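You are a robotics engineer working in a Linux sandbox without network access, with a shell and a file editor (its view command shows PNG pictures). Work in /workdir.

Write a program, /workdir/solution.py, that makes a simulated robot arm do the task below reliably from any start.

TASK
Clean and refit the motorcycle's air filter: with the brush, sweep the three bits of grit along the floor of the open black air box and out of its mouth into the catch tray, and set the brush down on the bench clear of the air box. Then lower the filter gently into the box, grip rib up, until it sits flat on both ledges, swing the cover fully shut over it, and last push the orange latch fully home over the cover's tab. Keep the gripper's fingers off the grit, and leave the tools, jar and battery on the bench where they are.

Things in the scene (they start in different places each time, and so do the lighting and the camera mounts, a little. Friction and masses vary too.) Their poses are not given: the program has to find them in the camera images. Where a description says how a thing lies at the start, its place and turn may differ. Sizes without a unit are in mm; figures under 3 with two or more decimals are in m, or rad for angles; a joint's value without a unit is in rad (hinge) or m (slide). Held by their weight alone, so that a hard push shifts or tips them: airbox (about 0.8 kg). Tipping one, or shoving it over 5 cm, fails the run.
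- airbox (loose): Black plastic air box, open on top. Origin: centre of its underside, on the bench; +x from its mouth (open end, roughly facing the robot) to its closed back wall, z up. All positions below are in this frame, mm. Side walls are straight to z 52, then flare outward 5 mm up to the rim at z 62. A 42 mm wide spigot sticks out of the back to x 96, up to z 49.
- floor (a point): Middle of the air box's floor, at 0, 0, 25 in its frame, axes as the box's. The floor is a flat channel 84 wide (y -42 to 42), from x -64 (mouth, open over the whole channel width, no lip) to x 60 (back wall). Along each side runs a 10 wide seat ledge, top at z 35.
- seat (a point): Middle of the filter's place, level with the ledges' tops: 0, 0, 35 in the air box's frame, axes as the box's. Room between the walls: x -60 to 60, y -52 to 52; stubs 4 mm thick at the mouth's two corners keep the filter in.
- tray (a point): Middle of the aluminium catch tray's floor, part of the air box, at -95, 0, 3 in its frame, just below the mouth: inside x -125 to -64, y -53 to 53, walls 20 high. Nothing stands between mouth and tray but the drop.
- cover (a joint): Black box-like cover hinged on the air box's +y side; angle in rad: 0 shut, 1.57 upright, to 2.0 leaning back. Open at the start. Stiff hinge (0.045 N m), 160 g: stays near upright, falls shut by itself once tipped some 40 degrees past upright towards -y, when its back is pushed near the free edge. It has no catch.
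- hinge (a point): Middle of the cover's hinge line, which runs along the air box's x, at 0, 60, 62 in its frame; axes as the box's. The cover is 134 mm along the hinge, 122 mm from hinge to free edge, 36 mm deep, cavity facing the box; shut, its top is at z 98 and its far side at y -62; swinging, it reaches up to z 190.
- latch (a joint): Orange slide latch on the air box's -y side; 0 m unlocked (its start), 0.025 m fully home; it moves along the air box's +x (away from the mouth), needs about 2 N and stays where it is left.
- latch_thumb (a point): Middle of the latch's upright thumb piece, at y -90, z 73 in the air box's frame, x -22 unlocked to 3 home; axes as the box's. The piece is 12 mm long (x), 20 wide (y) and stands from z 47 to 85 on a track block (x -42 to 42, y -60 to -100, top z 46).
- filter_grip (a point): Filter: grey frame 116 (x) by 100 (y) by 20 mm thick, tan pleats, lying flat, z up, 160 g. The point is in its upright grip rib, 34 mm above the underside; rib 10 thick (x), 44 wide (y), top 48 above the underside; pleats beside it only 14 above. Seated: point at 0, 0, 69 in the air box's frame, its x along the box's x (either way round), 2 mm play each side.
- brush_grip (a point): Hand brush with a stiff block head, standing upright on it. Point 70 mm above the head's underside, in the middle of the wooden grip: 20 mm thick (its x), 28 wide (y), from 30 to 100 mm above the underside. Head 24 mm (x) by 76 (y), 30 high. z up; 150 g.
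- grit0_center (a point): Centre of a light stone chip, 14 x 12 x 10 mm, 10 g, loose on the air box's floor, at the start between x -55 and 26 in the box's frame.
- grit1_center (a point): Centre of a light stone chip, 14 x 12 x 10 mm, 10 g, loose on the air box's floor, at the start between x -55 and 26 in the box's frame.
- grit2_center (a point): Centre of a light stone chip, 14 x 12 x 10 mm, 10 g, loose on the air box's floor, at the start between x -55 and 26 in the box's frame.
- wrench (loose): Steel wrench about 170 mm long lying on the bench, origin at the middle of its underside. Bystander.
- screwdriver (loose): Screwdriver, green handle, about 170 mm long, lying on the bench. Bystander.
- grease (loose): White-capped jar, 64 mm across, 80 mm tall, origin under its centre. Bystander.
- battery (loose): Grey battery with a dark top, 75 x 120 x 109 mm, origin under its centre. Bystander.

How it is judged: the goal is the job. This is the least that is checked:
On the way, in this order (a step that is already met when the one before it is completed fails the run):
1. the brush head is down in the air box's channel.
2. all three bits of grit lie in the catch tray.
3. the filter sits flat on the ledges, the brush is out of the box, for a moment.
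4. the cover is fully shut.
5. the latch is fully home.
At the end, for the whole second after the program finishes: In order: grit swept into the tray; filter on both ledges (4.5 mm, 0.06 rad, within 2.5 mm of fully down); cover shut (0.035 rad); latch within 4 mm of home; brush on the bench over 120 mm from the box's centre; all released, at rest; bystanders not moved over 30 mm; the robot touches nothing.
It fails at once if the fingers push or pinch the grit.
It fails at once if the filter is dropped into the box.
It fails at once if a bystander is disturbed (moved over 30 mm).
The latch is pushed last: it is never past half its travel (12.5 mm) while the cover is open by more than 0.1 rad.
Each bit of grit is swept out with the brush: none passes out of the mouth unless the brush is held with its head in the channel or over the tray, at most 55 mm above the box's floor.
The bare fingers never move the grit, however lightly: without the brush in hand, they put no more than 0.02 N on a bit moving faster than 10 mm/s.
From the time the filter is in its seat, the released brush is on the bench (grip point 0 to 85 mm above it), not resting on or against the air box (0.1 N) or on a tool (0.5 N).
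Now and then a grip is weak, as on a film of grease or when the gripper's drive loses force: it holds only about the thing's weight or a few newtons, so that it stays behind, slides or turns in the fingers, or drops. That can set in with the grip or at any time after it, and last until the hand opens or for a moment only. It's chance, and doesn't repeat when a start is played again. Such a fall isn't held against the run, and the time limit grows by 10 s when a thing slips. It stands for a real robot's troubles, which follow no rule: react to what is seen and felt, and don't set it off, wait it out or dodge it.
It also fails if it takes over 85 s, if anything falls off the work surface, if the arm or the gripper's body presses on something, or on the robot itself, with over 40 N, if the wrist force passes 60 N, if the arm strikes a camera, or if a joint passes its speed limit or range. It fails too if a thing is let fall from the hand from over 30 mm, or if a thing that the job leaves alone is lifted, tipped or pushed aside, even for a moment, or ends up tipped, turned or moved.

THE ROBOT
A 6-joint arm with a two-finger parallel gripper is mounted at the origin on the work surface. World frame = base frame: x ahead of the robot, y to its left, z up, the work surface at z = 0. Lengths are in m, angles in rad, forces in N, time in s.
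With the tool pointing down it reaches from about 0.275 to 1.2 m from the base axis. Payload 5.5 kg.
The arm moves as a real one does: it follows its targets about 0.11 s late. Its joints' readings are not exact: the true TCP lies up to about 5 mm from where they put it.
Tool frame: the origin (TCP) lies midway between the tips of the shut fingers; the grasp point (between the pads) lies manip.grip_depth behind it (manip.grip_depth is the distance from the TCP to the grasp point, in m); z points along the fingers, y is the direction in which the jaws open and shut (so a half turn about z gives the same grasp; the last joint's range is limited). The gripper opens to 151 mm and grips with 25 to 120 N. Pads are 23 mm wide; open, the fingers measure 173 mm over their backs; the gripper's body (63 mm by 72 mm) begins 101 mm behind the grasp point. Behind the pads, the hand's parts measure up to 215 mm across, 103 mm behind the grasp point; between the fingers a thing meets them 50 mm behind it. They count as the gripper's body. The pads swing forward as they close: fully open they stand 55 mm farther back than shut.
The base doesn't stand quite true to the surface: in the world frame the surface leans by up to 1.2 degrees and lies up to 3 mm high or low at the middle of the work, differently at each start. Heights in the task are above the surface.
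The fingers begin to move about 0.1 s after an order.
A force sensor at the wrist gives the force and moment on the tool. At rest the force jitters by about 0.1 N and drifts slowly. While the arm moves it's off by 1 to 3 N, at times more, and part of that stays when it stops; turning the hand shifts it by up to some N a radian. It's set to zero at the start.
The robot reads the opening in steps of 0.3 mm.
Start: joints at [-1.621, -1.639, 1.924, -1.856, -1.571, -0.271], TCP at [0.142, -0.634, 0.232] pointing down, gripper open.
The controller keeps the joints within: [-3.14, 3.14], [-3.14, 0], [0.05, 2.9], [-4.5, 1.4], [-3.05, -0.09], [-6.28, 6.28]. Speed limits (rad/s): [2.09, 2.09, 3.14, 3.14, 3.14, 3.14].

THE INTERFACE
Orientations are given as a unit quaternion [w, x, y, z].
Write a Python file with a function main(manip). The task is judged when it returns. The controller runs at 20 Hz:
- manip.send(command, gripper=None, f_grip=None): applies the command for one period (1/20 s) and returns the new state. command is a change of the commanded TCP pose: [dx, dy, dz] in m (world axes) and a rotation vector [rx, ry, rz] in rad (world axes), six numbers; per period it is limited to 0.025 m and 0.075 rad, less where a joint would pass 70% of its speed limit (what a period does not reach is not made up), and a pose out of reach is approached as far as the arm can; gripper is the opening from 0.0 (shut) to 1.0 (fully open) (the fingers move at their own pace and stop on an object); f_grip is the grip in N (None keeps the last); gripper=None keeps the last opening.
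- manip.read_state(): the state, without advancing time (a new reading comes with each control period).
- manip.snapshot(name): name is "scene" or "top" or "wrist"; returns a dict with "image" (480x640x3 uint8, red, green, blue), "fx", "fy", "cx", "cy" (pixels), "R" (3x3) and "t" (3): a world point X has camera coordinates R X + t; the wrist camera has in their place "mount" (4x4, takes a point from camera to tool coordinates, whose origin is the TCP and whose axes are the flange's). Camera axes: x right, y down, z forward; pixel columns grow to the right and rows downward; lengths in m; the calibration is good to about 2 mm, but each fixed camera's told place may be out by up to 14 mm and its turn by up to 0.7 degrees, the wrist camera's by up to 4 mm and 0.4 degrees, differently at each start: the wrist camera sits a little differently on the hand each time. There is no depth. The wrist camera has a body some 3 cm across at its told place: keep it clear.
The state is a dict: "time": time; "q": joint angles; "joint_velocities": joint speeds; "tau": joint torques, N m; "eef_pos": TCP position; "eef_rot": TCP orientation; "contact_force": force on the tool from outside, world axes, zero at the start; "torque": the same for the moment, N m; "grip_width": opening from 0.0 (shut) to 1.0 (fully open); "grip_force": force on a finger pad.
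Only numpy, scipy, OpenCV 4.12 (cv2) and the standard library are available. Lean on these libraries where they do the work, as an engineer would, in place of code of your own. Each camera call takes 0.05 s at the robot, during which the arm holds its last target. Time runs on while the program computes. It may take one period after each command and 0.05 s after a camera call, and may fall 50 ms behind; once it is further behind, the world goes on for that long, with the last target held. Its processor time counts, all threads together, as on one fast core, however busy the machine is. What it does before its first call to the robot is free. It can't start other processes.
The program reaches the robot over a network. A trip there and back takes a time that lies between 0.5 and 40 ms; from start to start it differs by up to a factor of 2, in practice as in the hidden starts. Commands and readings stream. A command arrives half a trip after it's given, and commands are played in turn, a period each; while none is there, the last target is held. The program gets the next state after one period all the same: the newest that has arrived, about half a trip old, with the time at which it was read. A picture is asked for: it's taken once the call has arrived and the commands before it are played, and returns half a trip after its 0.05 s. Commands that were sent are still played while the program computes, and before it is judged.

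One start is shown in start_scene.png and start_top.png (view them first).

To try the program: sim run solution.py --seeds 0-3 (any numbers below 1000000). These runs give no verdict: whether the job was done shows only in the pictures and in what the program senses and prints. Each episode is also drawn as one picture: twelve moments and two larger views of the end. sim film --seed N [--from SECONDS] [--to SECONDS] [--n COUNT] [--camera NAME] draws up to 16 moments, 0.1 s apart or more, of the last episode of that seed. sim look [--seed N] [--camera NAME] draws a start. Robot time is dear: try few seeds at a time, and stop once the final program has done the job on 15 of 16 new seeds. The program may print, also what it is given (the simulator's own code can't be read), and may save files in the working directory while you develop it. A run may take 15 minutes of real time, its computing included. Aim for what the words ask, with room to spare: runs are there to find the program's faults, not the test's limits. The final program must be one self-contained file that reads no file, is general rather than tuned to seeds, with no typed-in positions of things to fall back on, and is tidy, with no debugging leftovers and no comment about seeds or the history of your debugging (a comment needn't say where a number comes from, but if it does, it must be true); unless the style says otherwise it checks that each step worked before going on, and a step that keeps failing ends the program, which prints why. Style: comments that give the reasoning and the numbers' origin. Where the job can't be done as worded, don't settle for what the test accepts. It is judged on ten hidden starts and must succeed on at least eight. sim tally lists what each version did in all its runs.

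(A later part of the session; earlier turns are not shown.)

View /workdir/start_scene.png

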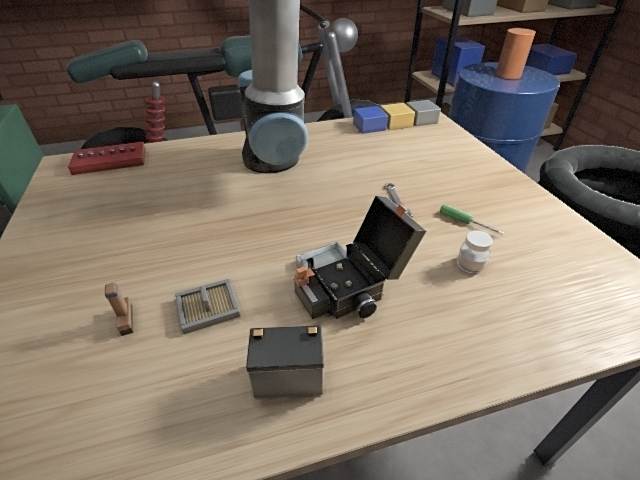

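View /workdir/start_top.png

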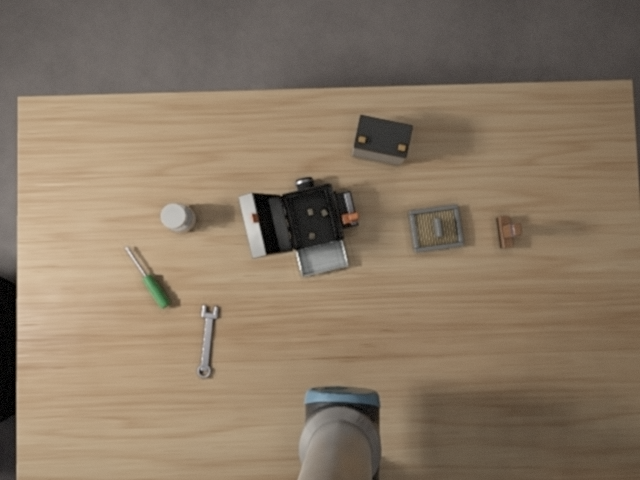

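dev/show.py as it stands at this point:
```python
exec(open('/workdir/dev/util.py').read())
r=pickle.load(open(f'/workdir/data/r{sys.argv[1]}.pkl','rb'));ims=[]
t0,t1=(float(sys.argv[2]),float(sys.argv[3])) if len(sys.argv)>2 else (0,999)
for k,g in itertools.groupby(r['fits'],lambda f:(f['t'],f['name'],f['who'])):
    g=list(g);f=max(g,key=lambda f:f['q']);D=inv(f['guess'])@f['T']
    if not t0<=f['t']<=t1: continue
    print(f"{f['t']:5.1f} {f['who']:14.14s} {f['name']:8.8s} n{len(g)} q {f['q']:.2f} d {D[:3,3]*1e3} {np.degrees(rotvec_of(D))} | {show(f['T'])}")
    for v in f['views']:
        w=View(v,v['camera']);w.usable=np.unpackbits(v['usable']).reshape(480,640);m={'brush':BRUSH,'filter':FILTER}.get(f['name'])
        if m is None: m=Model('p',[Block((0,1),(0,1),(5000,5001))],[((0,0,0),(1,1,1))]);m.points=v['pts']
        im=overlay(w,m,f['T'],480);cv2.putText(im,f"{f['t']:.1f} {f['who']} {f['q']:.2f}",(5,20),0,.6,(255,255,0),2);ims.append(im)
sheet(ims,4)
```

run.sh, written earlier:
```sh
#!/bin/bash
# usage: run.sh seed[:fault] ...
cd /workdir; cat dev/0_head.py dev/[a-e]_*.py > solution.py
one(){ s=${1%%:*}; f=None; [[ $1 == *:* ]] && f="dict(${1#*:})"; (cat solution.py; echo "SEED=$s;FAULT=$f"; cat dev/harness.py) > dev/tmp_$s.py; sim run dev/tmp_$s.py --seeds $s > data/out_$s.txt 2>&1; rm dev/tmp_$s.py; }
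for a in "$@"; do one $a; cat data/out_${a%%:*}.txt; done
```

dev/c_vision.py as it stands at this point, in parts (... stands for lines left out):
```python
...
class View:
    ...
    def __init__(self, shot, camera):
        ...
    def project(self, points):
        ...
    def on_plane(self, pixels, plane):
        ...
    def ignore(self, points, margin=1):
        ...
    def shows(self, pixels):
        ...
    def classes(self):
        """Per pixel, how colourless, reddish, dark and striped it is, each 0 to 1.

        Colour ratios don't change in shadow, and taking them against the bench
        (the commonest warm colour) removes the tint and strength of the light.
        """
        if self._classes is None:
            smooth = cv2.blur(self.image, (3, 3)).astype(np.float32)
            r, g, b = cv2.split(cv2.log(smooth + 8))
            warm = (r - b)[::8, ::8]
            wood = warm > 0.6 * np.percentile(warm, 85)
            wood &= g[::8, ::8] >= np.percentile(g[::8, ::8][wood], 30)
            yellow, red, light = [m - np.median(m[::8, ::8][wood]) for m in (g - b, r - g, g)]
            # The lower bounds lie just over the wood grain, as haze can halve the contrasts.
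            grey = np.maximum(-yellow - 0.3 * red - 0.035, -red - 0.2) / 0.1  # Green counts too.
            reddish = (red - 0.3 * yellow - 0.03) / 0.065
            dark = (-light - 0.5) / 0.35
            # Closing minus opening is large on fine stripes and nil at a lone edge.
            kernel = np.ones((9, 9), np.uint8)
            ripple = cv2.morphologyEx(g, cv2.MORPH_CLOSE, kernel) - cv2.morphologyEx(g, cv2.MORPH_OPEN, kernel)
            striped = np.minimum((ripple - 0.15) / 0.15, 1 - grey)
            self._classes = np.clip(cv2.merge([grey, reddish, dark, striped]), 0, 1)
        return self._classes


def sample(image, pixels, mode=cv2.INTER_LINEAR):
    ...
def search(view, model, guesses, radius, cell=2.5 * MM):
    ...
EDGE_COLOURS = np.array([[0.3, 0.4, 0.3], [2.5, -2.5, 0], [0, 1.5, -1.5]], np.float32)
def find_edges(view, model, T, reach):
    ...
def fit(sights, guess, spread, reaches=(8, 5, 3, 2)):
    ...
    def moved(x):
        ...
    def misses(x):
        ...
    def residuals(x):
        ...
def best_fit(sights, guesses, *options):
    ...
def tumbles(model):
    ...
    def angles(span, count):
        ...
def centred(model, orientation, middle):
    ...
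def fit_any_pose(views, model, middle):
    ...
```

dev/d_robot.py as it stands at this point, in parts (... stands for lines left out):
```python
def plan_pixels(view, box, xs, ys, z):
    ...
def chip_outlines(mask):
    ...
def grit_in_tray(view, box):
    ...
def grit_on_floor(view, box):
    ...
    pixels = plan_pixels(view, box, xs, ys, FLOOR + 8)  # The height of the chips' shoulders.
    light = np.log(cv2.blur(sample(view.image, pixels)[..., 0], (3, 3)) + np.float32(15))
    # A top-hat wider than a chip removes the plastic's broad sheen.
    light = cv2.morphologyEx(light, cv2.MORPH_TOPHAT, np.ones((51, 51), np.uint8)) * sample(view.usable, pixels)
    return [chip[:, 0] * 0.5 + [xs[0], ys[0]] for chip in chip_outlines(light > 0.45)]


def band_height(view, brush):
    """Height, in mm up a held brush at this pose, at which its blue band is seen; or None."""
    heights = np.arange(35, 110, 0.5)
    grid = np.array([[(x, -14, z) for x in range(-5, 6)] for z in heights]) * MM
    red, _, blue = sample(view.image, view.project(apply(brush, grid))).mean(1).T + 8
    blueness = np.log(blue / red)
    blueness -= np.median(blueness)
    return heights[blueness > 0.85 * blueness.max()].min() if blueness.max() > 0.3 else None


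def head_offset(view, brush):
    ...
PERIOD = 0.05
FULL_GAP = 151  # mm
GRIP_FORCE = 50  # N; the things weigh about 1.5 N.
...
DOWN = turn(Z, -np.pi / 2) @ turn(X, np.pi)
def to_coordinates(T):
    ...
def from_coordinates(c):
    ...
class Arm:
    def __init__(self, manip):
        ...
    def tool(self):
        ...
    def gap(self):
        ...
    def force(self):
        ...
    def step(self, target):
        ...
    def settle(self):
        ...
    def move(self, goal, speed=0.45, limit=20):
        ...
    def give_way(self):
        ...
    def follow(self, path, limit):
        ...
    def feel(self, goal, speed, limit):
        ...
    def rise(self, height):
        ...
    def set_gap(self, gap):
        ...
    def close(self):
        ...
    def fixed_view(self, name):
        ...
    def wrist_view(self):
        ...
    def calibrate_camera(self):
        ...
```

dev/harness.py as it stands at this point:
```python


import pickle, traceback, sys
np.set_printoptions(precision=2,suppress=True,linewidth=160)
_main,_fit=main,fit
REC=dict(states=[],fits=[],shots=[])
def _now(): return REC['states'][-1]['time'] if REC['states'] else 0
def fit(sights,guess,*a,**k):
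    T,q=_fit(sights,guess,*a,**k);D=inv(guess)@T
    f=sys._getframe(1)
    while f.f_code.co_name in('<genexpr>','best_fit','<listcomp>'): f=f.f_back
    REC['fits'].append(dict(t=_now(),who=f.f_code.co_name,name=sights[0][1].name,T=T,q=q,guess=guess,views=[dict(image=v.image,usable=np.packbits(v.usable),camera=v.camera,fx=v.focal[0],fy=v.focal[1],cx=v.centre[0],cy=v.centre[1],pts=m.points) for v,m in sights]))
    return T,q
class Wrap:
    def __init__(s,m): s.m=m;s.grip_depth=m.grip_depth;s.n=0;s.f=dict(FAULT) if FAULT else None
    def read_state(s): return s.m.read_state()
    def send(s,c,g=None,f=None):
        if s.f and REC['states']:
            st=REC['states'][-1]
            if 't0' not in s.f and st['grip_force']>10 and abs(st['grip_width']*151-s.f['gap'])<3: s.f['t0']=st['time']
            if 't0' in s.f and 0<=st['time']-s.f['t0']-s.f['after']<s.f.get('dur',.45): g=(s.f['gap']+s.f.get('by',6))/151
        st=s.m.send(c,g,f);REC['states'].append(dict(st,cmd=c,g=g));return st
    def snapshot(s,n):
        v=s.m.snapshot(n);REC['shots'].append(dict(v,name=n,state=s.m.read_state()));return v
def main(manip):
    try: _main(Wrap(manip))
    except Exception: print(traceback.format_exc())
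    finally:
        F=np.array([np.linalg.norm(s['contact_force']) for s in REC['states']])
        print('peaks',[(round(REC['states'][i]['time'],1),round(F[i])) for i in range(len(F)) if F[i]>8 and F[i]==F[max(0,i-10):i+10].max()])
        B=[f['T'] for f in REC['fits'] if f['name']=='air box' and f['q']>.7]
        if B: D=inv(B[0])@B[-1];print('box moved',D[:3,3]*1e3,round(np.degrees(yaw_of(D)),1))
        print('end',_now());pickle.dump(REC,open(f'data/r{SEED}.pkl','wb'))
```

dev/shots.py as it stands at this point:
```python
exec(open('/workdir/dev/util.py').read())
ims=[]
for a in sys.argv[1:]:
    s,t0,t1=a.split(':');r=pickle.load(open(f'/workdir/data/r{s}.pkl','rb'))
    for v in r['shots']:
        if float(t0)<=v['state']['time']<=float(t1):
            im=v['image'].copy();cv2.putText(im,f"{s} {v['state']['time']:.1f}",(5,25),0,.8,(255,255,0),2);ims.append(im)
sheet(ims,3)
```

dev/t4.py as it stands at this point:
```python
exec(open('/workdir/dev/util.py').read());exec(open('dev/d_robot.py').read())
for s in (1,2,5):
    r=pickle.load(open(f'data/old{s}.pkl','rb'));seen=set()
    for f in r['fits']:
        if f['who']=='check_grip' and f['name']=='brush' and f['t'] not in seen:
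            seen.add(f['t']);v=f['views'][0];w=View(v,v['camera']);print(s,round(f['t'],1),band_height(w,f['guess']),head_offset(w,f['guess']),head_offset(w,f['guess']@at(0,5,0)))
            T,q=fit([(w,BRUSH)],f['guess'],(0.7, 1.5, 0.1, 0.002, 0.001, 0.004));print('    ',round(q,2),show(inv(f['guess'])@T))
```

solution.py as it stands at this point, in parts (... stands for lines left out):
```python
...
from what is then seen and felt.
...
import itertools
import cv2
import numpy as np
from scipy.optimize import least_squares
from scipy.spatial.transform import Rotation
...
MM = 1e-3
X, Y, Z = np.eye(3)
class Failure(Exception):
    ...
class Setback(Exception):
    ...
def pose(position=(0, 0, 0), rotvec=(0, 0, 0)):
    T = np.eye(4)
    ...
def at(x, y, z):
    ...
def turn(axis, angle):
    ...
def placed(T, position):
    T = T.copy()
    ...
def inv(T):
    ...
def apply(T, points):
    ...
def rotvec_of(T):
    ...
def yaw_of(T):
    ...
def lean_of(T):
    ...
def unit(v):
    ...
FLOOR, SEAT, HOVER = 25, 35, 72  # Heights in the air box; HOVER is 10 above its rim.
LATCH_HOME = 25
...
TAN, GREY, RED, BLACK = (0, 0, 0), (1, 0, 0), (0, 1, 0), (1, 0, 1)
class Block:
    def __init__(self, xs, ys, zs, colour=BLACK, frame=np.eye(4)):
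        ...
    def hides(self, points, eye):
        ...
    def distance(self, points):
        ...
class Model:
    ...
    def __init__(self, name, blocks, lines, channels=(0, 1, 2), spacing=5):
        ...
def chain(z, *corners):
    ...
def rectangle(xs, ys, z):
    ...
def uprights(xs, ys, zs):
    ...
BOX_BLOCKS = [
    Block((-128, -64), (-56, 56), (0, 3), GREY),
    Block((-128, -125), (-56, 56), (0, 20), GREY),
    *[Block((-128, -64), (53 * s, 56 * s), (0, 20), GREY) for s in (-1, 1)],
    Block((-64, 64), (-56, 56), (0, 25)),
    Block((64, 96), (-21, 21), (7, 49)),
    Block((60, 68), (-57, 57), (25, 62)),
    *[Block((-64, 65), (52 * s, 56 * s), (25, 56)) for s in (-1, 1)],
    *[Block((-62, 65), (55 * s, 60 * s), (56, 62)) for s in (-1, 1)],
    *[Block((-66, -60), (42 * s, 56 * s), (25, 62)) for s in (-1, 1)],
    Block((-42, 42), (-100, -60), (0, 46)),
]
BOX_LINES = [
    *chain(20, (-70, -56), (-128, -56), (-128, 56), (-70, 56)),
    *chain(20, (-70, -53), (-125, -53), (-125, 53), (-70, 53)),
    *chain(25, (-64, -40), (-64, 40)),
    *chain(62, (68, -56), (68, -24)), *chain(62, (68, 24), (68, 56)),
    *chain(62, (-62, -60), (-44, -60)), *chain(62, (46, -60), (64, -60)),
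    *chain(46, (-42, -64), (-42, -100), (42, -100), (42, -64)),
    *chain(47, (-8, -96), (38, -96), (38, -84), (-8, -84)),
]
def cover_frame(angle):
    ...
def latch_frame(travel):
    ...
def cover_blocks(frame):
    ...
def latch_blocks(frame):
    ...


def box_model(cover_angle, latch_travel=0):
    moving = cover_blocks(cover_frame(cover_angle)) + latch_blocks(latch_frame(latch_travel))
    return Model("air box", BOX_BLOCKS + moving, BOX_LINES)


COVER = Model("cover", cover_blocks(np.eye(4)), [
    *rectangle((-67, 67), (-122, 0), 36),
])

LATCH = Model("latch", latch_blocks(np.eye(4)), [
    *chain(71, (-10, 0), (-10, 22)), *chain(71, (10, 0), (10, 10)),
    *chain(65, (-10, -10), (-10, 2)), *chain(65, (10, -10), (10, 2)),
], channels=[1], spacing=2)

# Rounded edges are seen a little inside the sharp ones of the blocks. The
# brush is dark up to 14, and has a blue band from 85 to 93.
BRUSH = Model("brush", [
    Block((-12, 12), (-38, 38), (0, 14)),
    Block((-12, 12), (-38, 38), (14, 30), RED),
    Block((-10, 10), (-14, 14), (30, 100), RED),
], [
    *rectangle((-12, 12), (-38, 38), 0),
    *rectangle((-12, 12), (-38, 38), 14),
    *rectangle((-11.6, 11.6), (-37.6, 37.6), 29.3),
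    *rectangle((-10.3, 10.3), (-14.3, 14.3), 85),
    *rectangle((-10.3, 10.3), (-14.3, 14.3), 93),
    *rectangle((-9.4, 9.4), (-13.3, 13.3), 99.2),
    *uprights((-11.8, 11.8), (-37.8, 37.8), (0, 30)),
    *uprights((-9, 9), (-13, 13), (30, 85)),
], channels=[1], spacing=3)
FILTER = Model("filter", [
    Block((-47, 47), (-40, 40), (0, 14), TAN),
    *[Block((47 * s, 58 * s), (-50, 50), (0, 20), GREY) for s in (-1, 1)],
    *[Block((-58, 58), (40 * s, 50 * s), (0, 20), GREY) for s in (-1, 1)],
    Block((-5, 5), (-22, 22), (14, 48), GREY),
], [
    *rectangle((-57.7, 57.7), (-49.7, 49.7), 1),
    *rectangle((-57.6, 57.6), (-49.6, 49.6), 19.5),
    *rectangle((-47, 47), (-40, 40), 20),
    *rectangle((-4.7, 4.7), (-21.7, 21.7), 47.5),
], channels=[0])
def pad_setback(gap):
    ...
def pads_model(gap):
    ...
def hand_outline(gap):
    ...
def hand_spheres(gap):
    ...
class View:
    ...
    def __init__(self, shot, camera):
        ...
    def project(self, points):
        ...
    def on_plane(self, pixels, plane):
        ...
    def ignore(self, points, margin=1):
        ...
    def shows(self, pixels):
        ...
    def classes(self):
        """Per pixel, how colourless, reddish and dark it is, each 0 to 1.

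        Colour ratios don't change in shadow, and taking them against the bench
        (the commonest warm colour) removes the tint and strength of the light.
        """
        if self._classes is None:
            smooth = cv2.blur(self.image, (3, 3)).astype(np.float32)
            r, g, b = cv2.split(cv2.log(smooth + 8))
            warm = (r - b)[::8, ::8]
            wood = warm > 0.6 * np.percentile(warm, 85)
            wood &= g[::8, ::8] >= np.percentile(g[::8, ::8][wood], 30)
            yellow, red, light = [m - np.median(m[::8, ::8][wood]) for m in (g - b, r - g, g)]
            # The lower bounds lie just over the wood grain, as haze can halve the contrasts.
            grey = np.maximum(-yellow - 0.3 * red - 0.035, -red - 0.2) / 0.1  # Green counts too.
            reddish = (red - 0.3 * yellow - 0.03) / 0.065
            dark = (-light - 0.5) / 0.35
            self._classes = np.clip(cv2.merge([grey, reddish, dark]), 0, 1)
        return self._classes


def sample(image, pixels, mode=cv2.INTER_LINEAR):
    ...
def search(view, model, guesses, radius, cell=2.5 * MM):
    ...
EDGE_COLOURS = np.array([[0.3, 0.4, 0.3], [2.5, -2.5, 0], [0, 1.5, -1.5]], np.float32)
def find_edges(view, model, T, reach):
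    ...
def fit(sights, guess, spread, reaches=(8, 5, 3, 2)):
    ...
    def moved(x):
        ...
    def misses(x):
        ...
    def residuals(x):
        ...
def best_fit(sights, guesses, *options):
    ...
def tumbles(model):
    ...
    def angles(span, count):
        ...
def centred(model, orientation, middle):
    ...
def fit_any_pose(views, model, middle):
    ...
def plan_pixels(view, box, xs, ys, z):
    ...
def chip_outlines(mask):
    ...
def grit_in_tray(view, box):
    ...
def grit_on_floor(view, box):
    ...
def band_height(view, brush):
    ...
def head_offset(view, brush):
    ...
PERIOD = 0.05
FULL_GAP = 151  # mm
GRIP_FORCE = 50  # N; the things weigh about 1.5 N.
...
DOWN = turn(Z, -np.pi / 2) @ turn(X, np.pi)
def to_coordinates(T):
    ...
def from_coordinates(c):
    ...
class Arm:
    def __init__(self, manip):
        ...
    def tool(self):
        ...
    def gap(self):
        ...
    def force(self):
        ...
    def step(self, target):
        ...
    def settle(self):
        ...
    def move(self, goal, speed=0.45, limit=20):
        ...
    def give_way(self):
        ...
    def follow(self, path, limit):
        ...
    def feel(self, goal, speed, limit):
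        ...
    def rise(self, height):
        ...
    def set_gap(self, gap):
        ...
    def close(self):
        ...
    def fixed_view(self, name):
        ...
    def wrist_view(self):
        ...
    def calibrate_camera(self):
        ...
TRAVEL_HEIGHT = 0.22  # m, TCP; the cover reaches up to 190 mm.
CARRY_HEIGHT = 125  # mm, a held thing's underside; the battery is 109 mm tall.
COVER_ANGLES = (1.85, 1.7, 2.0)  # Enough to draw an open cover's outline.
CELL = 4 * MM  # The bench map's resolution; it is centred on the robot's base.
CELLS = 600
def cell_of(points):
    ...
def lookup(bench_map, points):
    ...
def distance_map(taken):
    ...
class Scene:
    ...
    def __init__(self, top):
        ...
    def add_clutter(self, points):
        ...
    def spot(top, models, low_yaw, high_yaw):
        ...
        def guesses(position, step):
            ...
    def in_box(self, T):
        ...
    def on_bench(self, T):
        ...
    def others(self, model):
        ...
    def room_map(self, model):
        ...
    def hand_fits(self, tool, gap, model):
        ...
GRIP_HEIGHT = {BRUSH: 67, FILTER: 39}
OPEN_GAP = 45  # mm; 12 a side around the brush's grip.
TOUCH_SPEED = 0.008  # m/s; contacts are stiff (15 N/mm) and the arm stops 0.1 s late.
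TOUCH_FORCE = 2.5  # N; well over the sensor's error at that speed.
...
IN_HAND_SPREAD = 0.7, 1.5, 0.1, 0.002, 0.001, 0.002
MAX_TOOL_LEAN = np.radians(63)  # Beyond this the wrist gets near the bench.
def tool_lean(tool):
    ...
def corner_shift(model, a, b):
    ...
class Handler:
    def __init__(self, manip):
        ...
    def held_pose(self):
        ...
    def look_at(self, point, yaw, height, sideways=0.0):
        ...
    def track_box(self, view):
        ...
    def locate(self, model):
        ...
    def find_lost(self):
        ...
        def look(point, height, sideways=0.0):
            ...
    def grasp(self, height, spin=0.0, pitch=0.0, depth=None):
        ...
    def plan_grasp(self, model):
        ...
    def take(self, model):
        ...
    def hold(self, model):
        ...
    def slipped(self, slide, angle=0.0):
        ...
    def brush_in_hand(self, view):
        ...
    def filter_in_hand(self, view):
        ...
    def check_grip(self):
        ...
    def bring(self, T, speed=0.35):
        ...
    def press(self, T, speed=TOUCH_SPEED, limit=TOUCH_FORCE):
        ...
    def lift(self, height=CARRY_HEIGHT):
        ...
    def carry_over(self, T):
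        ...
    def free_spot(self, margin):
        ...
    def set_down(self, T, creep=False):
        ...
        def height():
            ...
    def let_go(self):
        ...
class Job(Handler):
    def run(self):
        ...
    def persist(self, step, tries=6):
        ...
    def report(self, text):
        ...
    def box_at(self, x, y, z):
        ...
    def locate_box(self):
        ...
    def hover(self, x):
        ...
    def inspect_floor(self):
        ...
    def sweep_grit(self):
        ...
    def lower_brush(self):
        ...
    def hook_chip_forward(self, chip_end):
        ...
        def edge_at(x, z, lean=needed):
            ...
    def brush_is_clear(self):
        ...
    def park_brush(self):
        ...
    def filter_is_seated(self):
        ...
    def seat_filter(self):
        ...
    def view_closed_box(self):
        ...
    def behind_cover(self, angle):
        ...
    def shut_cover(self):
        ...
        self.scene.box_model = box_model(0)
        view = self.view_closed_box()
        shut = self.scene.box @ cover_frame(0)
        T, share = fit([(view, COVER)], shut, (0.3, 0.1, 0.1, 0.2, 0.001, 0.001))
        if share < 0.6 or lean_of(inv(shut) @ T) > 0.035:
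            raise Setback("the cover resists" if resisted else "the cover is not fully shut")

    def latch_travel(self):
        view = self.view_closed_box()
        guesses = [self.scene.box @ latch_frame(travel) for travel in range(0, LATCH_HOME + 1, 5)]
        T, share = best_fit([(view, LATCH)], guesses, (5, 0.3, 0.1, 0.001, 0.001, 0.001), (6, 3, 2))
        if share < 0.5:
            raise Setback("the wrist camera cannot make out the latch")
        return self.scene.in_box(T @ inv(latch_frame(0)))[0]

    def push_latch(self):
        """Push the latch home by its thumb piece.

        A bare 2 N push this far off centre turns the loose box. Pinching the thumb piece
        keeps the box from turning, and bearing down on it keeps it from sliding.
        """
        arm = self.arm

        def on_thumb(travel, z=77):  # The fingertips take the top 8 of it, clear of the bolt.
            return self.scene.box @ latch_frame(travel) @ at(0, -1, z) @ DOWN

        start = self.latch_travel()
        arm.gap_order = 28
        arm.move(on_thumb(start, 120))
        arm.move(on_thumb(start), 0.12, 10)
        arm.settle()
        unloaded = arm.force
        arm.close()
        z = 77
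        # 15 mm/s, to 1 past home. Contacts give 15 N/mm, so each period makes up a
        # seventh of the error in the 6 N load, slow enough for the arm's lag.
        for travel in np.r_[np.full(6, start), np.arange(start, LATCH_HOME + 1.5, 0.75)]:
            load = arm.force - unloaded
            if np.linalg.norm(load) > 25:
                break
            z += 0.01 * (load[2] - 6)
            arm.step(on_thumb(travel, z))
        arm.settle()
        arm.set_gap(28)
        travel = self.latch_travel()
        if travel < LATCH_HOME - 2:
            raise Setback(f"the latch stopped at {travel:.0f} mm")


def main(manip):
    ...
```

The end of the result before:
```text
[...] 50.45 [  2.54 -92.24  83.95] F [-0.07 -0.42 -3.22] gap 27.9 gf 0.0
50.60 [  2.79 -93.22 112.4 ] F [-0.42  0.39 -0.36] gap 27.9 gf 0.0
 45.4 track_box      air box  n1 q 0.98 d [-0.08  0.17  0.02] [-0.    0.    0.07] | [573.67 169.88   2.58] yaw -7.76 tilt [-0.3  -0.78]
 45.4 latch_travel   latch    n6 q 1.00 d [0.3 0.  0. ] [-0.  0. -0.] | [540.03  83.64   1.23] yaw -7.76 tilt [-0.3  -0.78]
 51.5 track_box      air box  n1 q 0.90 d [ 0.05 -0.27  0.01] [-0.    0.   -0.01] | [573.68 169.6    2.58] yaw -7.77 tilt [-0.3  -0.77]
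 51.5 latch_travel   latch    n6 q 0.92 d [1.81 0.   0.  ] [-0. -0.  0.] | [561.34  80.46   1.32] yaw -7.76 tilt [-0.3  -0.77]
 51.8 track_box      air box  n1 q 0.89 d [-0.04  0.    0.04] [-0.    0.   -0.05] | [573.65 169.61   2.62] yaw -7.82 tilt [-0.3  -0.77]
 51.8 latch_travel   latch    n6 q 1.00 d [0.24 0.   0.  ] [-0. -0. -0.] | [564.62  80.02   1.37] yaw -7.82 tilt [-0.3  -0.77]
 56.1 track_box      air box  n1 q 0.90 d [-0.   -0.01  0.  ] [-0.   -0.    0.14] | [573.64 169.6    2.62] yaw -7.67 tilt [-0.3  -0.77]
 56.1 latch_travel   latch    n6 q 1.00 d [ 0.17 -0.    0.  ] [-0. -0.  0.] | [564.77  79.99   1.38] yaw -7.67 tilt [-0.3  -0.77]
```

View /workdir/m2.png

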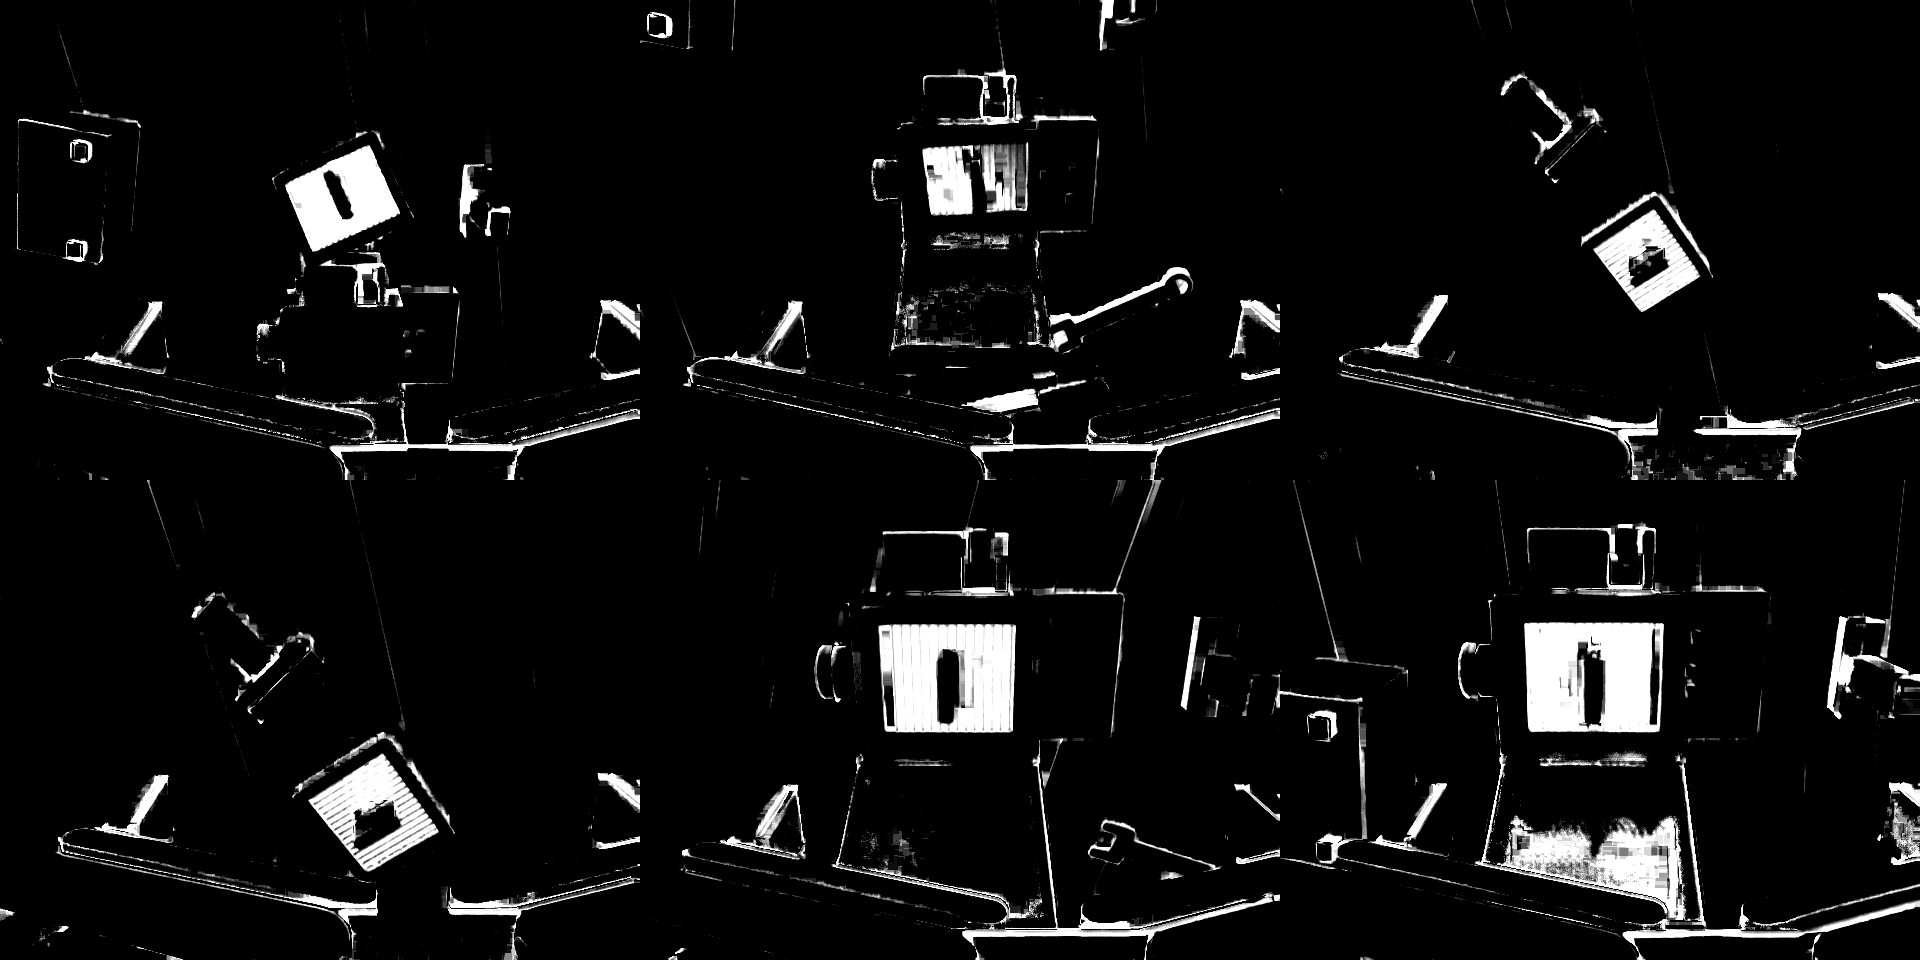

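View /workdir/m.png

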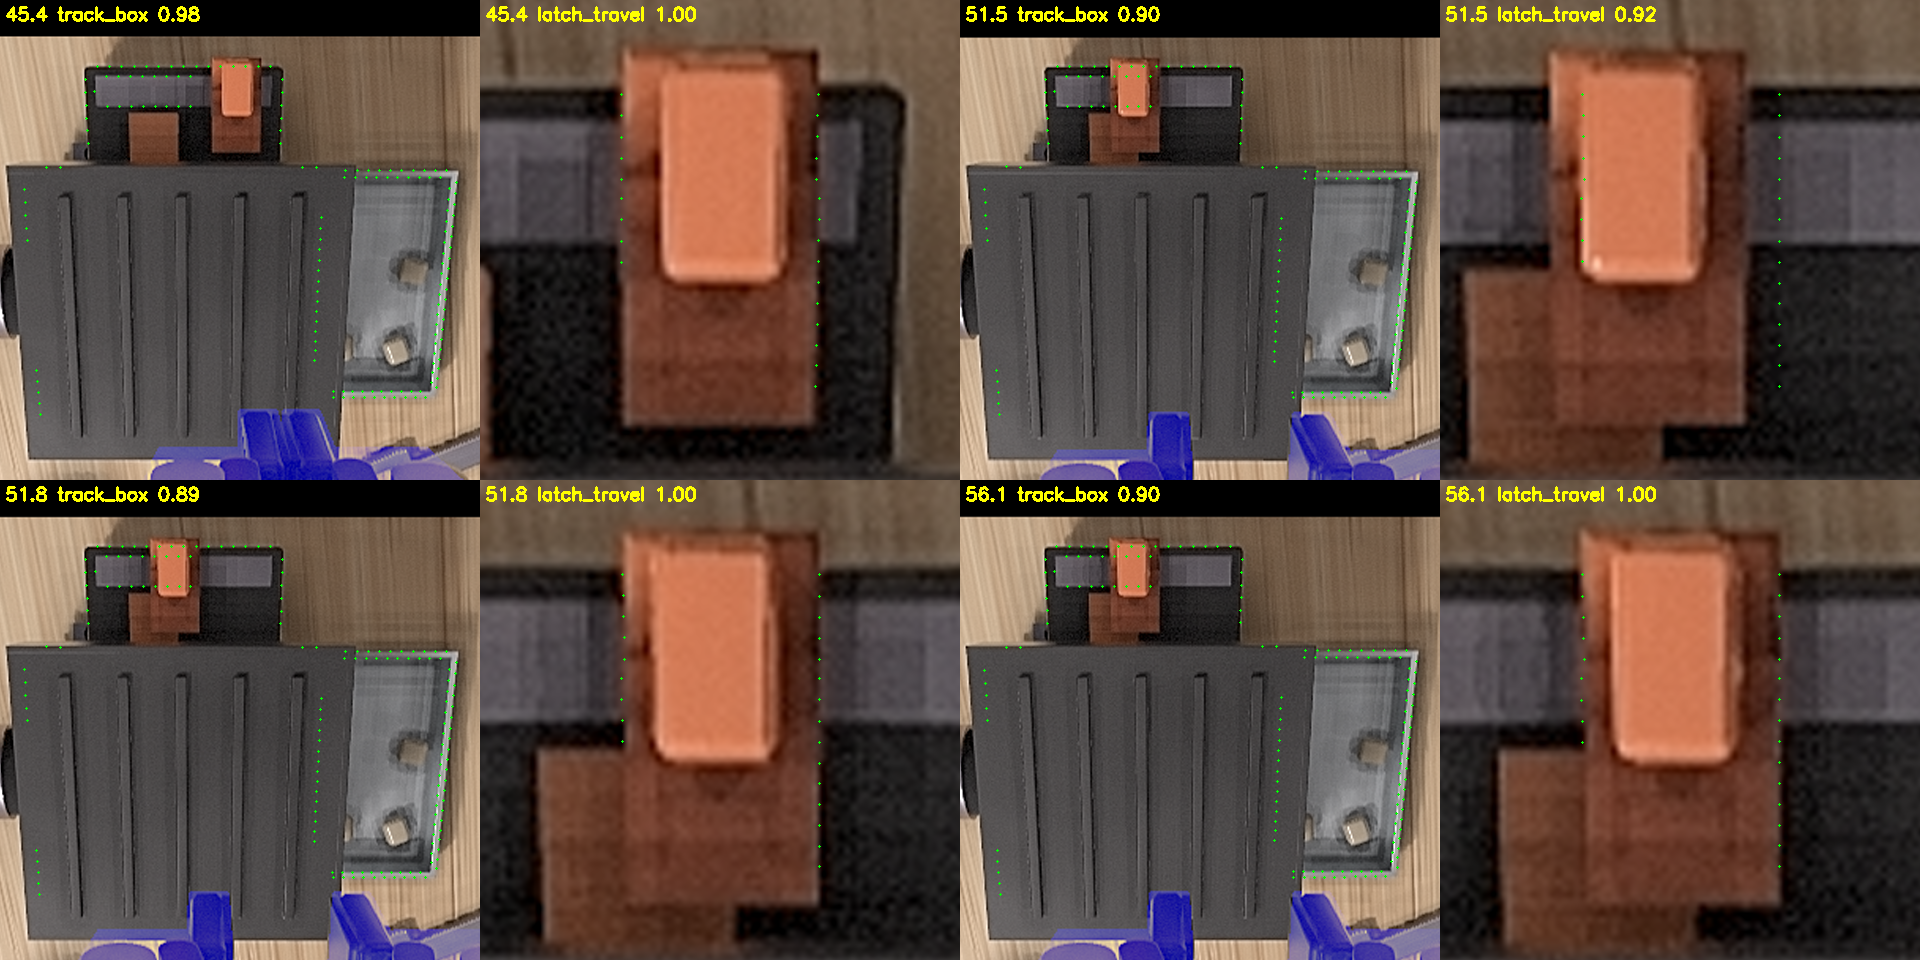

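```bash
cd /workdir; python3 - <<'E'
exec(open('dev/ed.py').read())
sub(V,"            # Closing minus","            self._classes = np.clip",'''            # Closing minus opening is large on fine stripes and nil at a lone edge.
            # Grey surfaces and the noise in near-black ones are left out.
            crests, troughs = [cv2.morphologyEx(light, operation, np.ones((9, 9), np.uint8))
                               for operation in (cv2.MORPH_CLOSE, cv2.MORPH_OPEN)]
            striped = np.minimum.reduce([(crests - troughs - 0.15) / 0.15, 1 - grey, (crests + 1.5) / 0.3])
''')
sub(M,"LATCH = Model","# Rounded edges","")
rep(M,'''COVER = Model("cover", cover_blocks(np.eye(4)), [
    *rectangle((-67, 67), (-122, 0), 36),
])''','''COVER = Model("cover", cover_blocks(np.eye(4)), rectangle((-67, 67), (-122, 0), 36))''')
rep(R,"def band_height",'''def latch_travel(view, box):
    """The latch's travel in mm, from the middle of its 20 mm long slider, outboard of the cover's tab."""
    xs = np.arange(-40, 30, 0.5)
    red, green, _ = sample(view.image, plan_pixels(view, box, xs, np.arange(-96, -86), 65)).mean(0).T + 8
    orange = np.log(red / green)
    orange = xs[orange > (np.percentile(orange, 15) + 2 * np.percentile(orange, 85)) / 3]
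    if not 14 < len(orange) * 0.5 < 28:
        raise Setback("the wrist camera cannot make out the latch")
    return np.median(orange) + 22


def band_height''')
sub(J,"    def latch_travel","    def push_latch","")
rep(J,"start = self.latch_travel()","start = latch_travel(self.view_closed_box(), self.scene.box)")
rep(J,"travel = self.latch_travel()","travel = latch_travel(self.view_closed_box(), self.scene.box)")
rep('dev/harness.py',"class Wrap:","""if FAULT and FAULT.get('hook'):
    _g=grit_on_floor
    def grit_on_floor(v,b):
        r=_g(v,b);return r+[np.array([[37.,0]])] if _now()<7 else r
class Wrap:""")
E
python3 - <<'E'
exec(open('/workdir/dev/util.py').read());exec(open('dev/d_robot.py').read())
for s in (1,2,3,4,5,6,130):
    r=pickle.load(open(f'data/r{s}.pkl','rb'));o={}
    for f in r['fits']:
        if f['name']=='air box': B=f['T']
        if f['name']=='latch': v=f['views'][0];o[round(f['t'],1)]=float(latch_travel(View(v,v['camera']),B))
    print(s,o)
E
dev/run.sh 7:gap=7.7,after=3.0 130:hook=1,gap=18.5,after=13.35; python3 dev/show.py 7 33 60 | grep -v track_box; python3 dev/show.py 130 15 50| grep -v track_box;python3 dev/shots.py 7:33:42 130:21:33
```

View /workdir/m.png

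```text
1 {62.7: 14.75, 67.8: 25.0}
2 {49.1: 0.0, 55.1: 25.0}
3 {43.7: -0.25, 49.7: 24.75}
4 {76.1: 0.25, 82.2: 25.25}
5 {45.4: 0.25, 51.5: 25.5, 51.8: 25.5, 56.1: 25.5}
6 {71.9: 0.25, 77.9: 25.25}
130 {42.4: 0.25, 48.5: 25.0}
seed 7: ran (64.13 s, 1.95 s of it while the program computed)
  peaks (forces smoothed over 0.04 s; joint_speed as a share of its limit): {'wrist_N': 13.06, 'joint_speed': 0.57}
  printed:
      4.8 s  locate box: done
     20.1 s  chips seen: 0 on the floor, 3 in the tray
     20.1 s  sweep grit: done
     25.7 s  park brush: done
     33.8 s  seat filter: the grip went weak
     34.3 s  seat filter: it slipped out of the fingers
     49.8 s  seat filter: done
     55.9 s  shut cover: done
     62.3 s  push latch: done
    peaks [(9.2, 14), (16.0, 10), (23.7, 13), (30.6, 17), (58.2, 13), (60.9, 13)]
    box moved [ 0.46 -0.11  0.27] 0.3
    end 62.8083
seed 7 drawn, picture: /workdir/pics/film_17_7.png
1 run
seed 130: ran (61.04 s, 0.98 s of it while the program computed)
  peaks (forces smoothed over 0.04 s; joint_speed as a share of its limit): {'wrist_N': 15.5, 'joint_speed': 0.52}
  printed:
      4.2 s  locate box: done
     21.3 s  sweep grit: the grip went weak
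     28.4 s  chips seen: 0 on the floor, 3 in the tray
     28.4 s  sweep grit: done
     34.1 s  park brush: done
     46.6 s  seat filter: done
     52.7 s  shut cover: done
     59.2 s  push latch: done
    peaks [(18.7, 17), (21.9, 16), (32.1, 14), (38.3, 26), (44.2, 12), (55.1, 20), (57.8, 9)]
    box moved [ 0.52 -0.11  0.09] 0.4
    end 59.7083
seed 130 drawn, picture: /workdir/pics/film_18_130.png
1 run
 37.8 fit_any_pose   filter   n12 q 0.82 d [ 1.15  3.86 -0.81] [ 2.29 -2.08 -5.33] | [545.61  85.66  45.47] yaw 174.29 tilt [ 2.18 19.76]
 43.6 filter_in_hand filter   n1 q 0.91 d [ 0.32 -0.75  0.02] [ 0.03  0.   -0.06] | [545.08  83.1  146.28] yaw -5.77 tilt [ 2.17 19.73]
 43.6 check_grip     filter   n1 q 0.91 d [ 0.32 -0.75  0.02] [ 0.03  0.   -0.06] | [545.08  83.1  146.28] yaw -5.77 tilt [ 2.17 19.73]
 45.0 filter_in_hand filter   n1 q 0.80 d [ 0.5  -0.74  0.  ] [-0.01  0.   -0.07] | [553.4   96.02  74.28] yaw -9.75 tilt [-0.41 -1.05]
 45.0 check_grip     filter   n1 q 0.80 d [ 0.5  -0.74  0.  ] [-0.01  0.   -0.07] | [553.4   96.02  74.28] yaw -9.75 tilt [-0.41 -1.05]
 47.5 filter_in_hand filter   n16 q 0.79 d [0.89 1.12 6.33] [6.42 0.16 0.23] | [554.67  98.35  34.14] yaw -9.39 tilt [-1.38 -7.42]
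 47.5 check_grip     filter   n1 q 0.73 d [0.42 0.09 0.01] [-0.03  0.   -0.01] | [554.01  97.36  36.79] yaw -9.64 tilt [-0.48 -1.06]
 49.8 seat_filter    filter   n1 q 0.90 d [-0.69 -0.21  1.59] [-0.54 -0.59  0.02] | [552.88  96.43  38.99] yaw -9.76 tilt [-0.96 -0.46]
 55.9 shut_cover     cover    n1 q 1.00 d [-0.2   0.   -0.03] [ 0.36  0.   -0.01] | [563.56 155.37  65.66] yaw -9.76 tilt [-0.53 -1.45]
 23.8 locate         brush    n1 q 0.78 d [-1.33  0.19  0.46] [-0.12 -0.02  1.05] | [ 460.8  -100.19   28.36] yaw -2.20 tilt [ 0.02 -0.42]
 27.6 check_grip     brush    n1 q 0.67 d [ 0.04  0.65 -0.01] [0.05 0.   0.02] | [ 460.92 -100.45  127.9 ] yaw -2.19 tilt [ 0.02 -0.47]
 28.4 check_grip     brush    n1 q 0.58 d [-0.16  0.64 -0.02] [0.09 0.02 0.01] | [366.9  -94.27 127.98] yaw -3.26 tilt [ 0.04 -0.57]
 29.9 check_grip     brush    n1 q 0.59 d [-0.29  1.1  -0.02] [0.07 0.01 0.02] | [ 255.49 -287.7   125.73] yaw -3.26 tilt [ 0.04 -0.53]
 34.1 locate         brush    n1 q 0.81 d [1.06 0.44 0.57] [-0.09  0.07 -2.67] | [ 255.03 -288.15    1.92] yaw -3.46 tilt [ 0.11 -0.45]
 35.6 locate         filter   n1 q 0.93 d [-0.95  0.43 -2.29] [-0.01 -0.06  0.46] | [ 395.45 -321.08   -1.31] yaw -51.19 tilt [ 0.01 -0.48]
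 39.7 filter_in_hand filter   n1 q 0.87 d [ 0.28 -0.73  0.02] [0.06 0.   0.06] | [ 395.17 -322.94  125.92] yaw -51.14 tilt [-0.04 -0.51]
 39.7 check_grip     filter   n1 q 0.87 d [ 0.28 -0.73  0.02] [0.06 0.   0.06] | [ 395.17 -322.94  125.92] yaw -51.14 tilt [-0.04 -0.51]
 41.6 filter_in_hand filter   n1 q 0.86 d [ 0.53 -0.86  0.02] [0.03 0.   0.06] | [ 505.5  -101.93   74.68] yaw -3.24 tilt [ 0.07 -0.52]
 41.6 check_grip     filter   n1 q 0.86 d [ 0.53 -0.86  0.02] [0.03 0.   0.06] | [ 505.5  -101.93   74.68] yaw -3.24 tilt [ 0.07 -0.52]
 44.2 filter_in_hand filter   n16 q 0.83 d [ 1.19 -3.18  3.66] [-5.9  -0.34 -0.16] | [ 507.67 -103.84   30.8 ] yaw -3.48 tilt [0.   5.43]
 44.2 check_grip     filter   n1 q 0.68 d [ 0.41 -0.68  0.02] [0.06 0.   0.07] | [ 507.04 -101.34   36.18] yaw -3.26 tilt [-0.01 -0.54]
 46.6 seat_filter    filter   n1 q 0.82 d [-0.9   0.19  0.73] [0.75 1.09 0.47] | [ 505.23 -101.46   38.44] yaw -2.77 tilt [ 1.07 -1.34]
```

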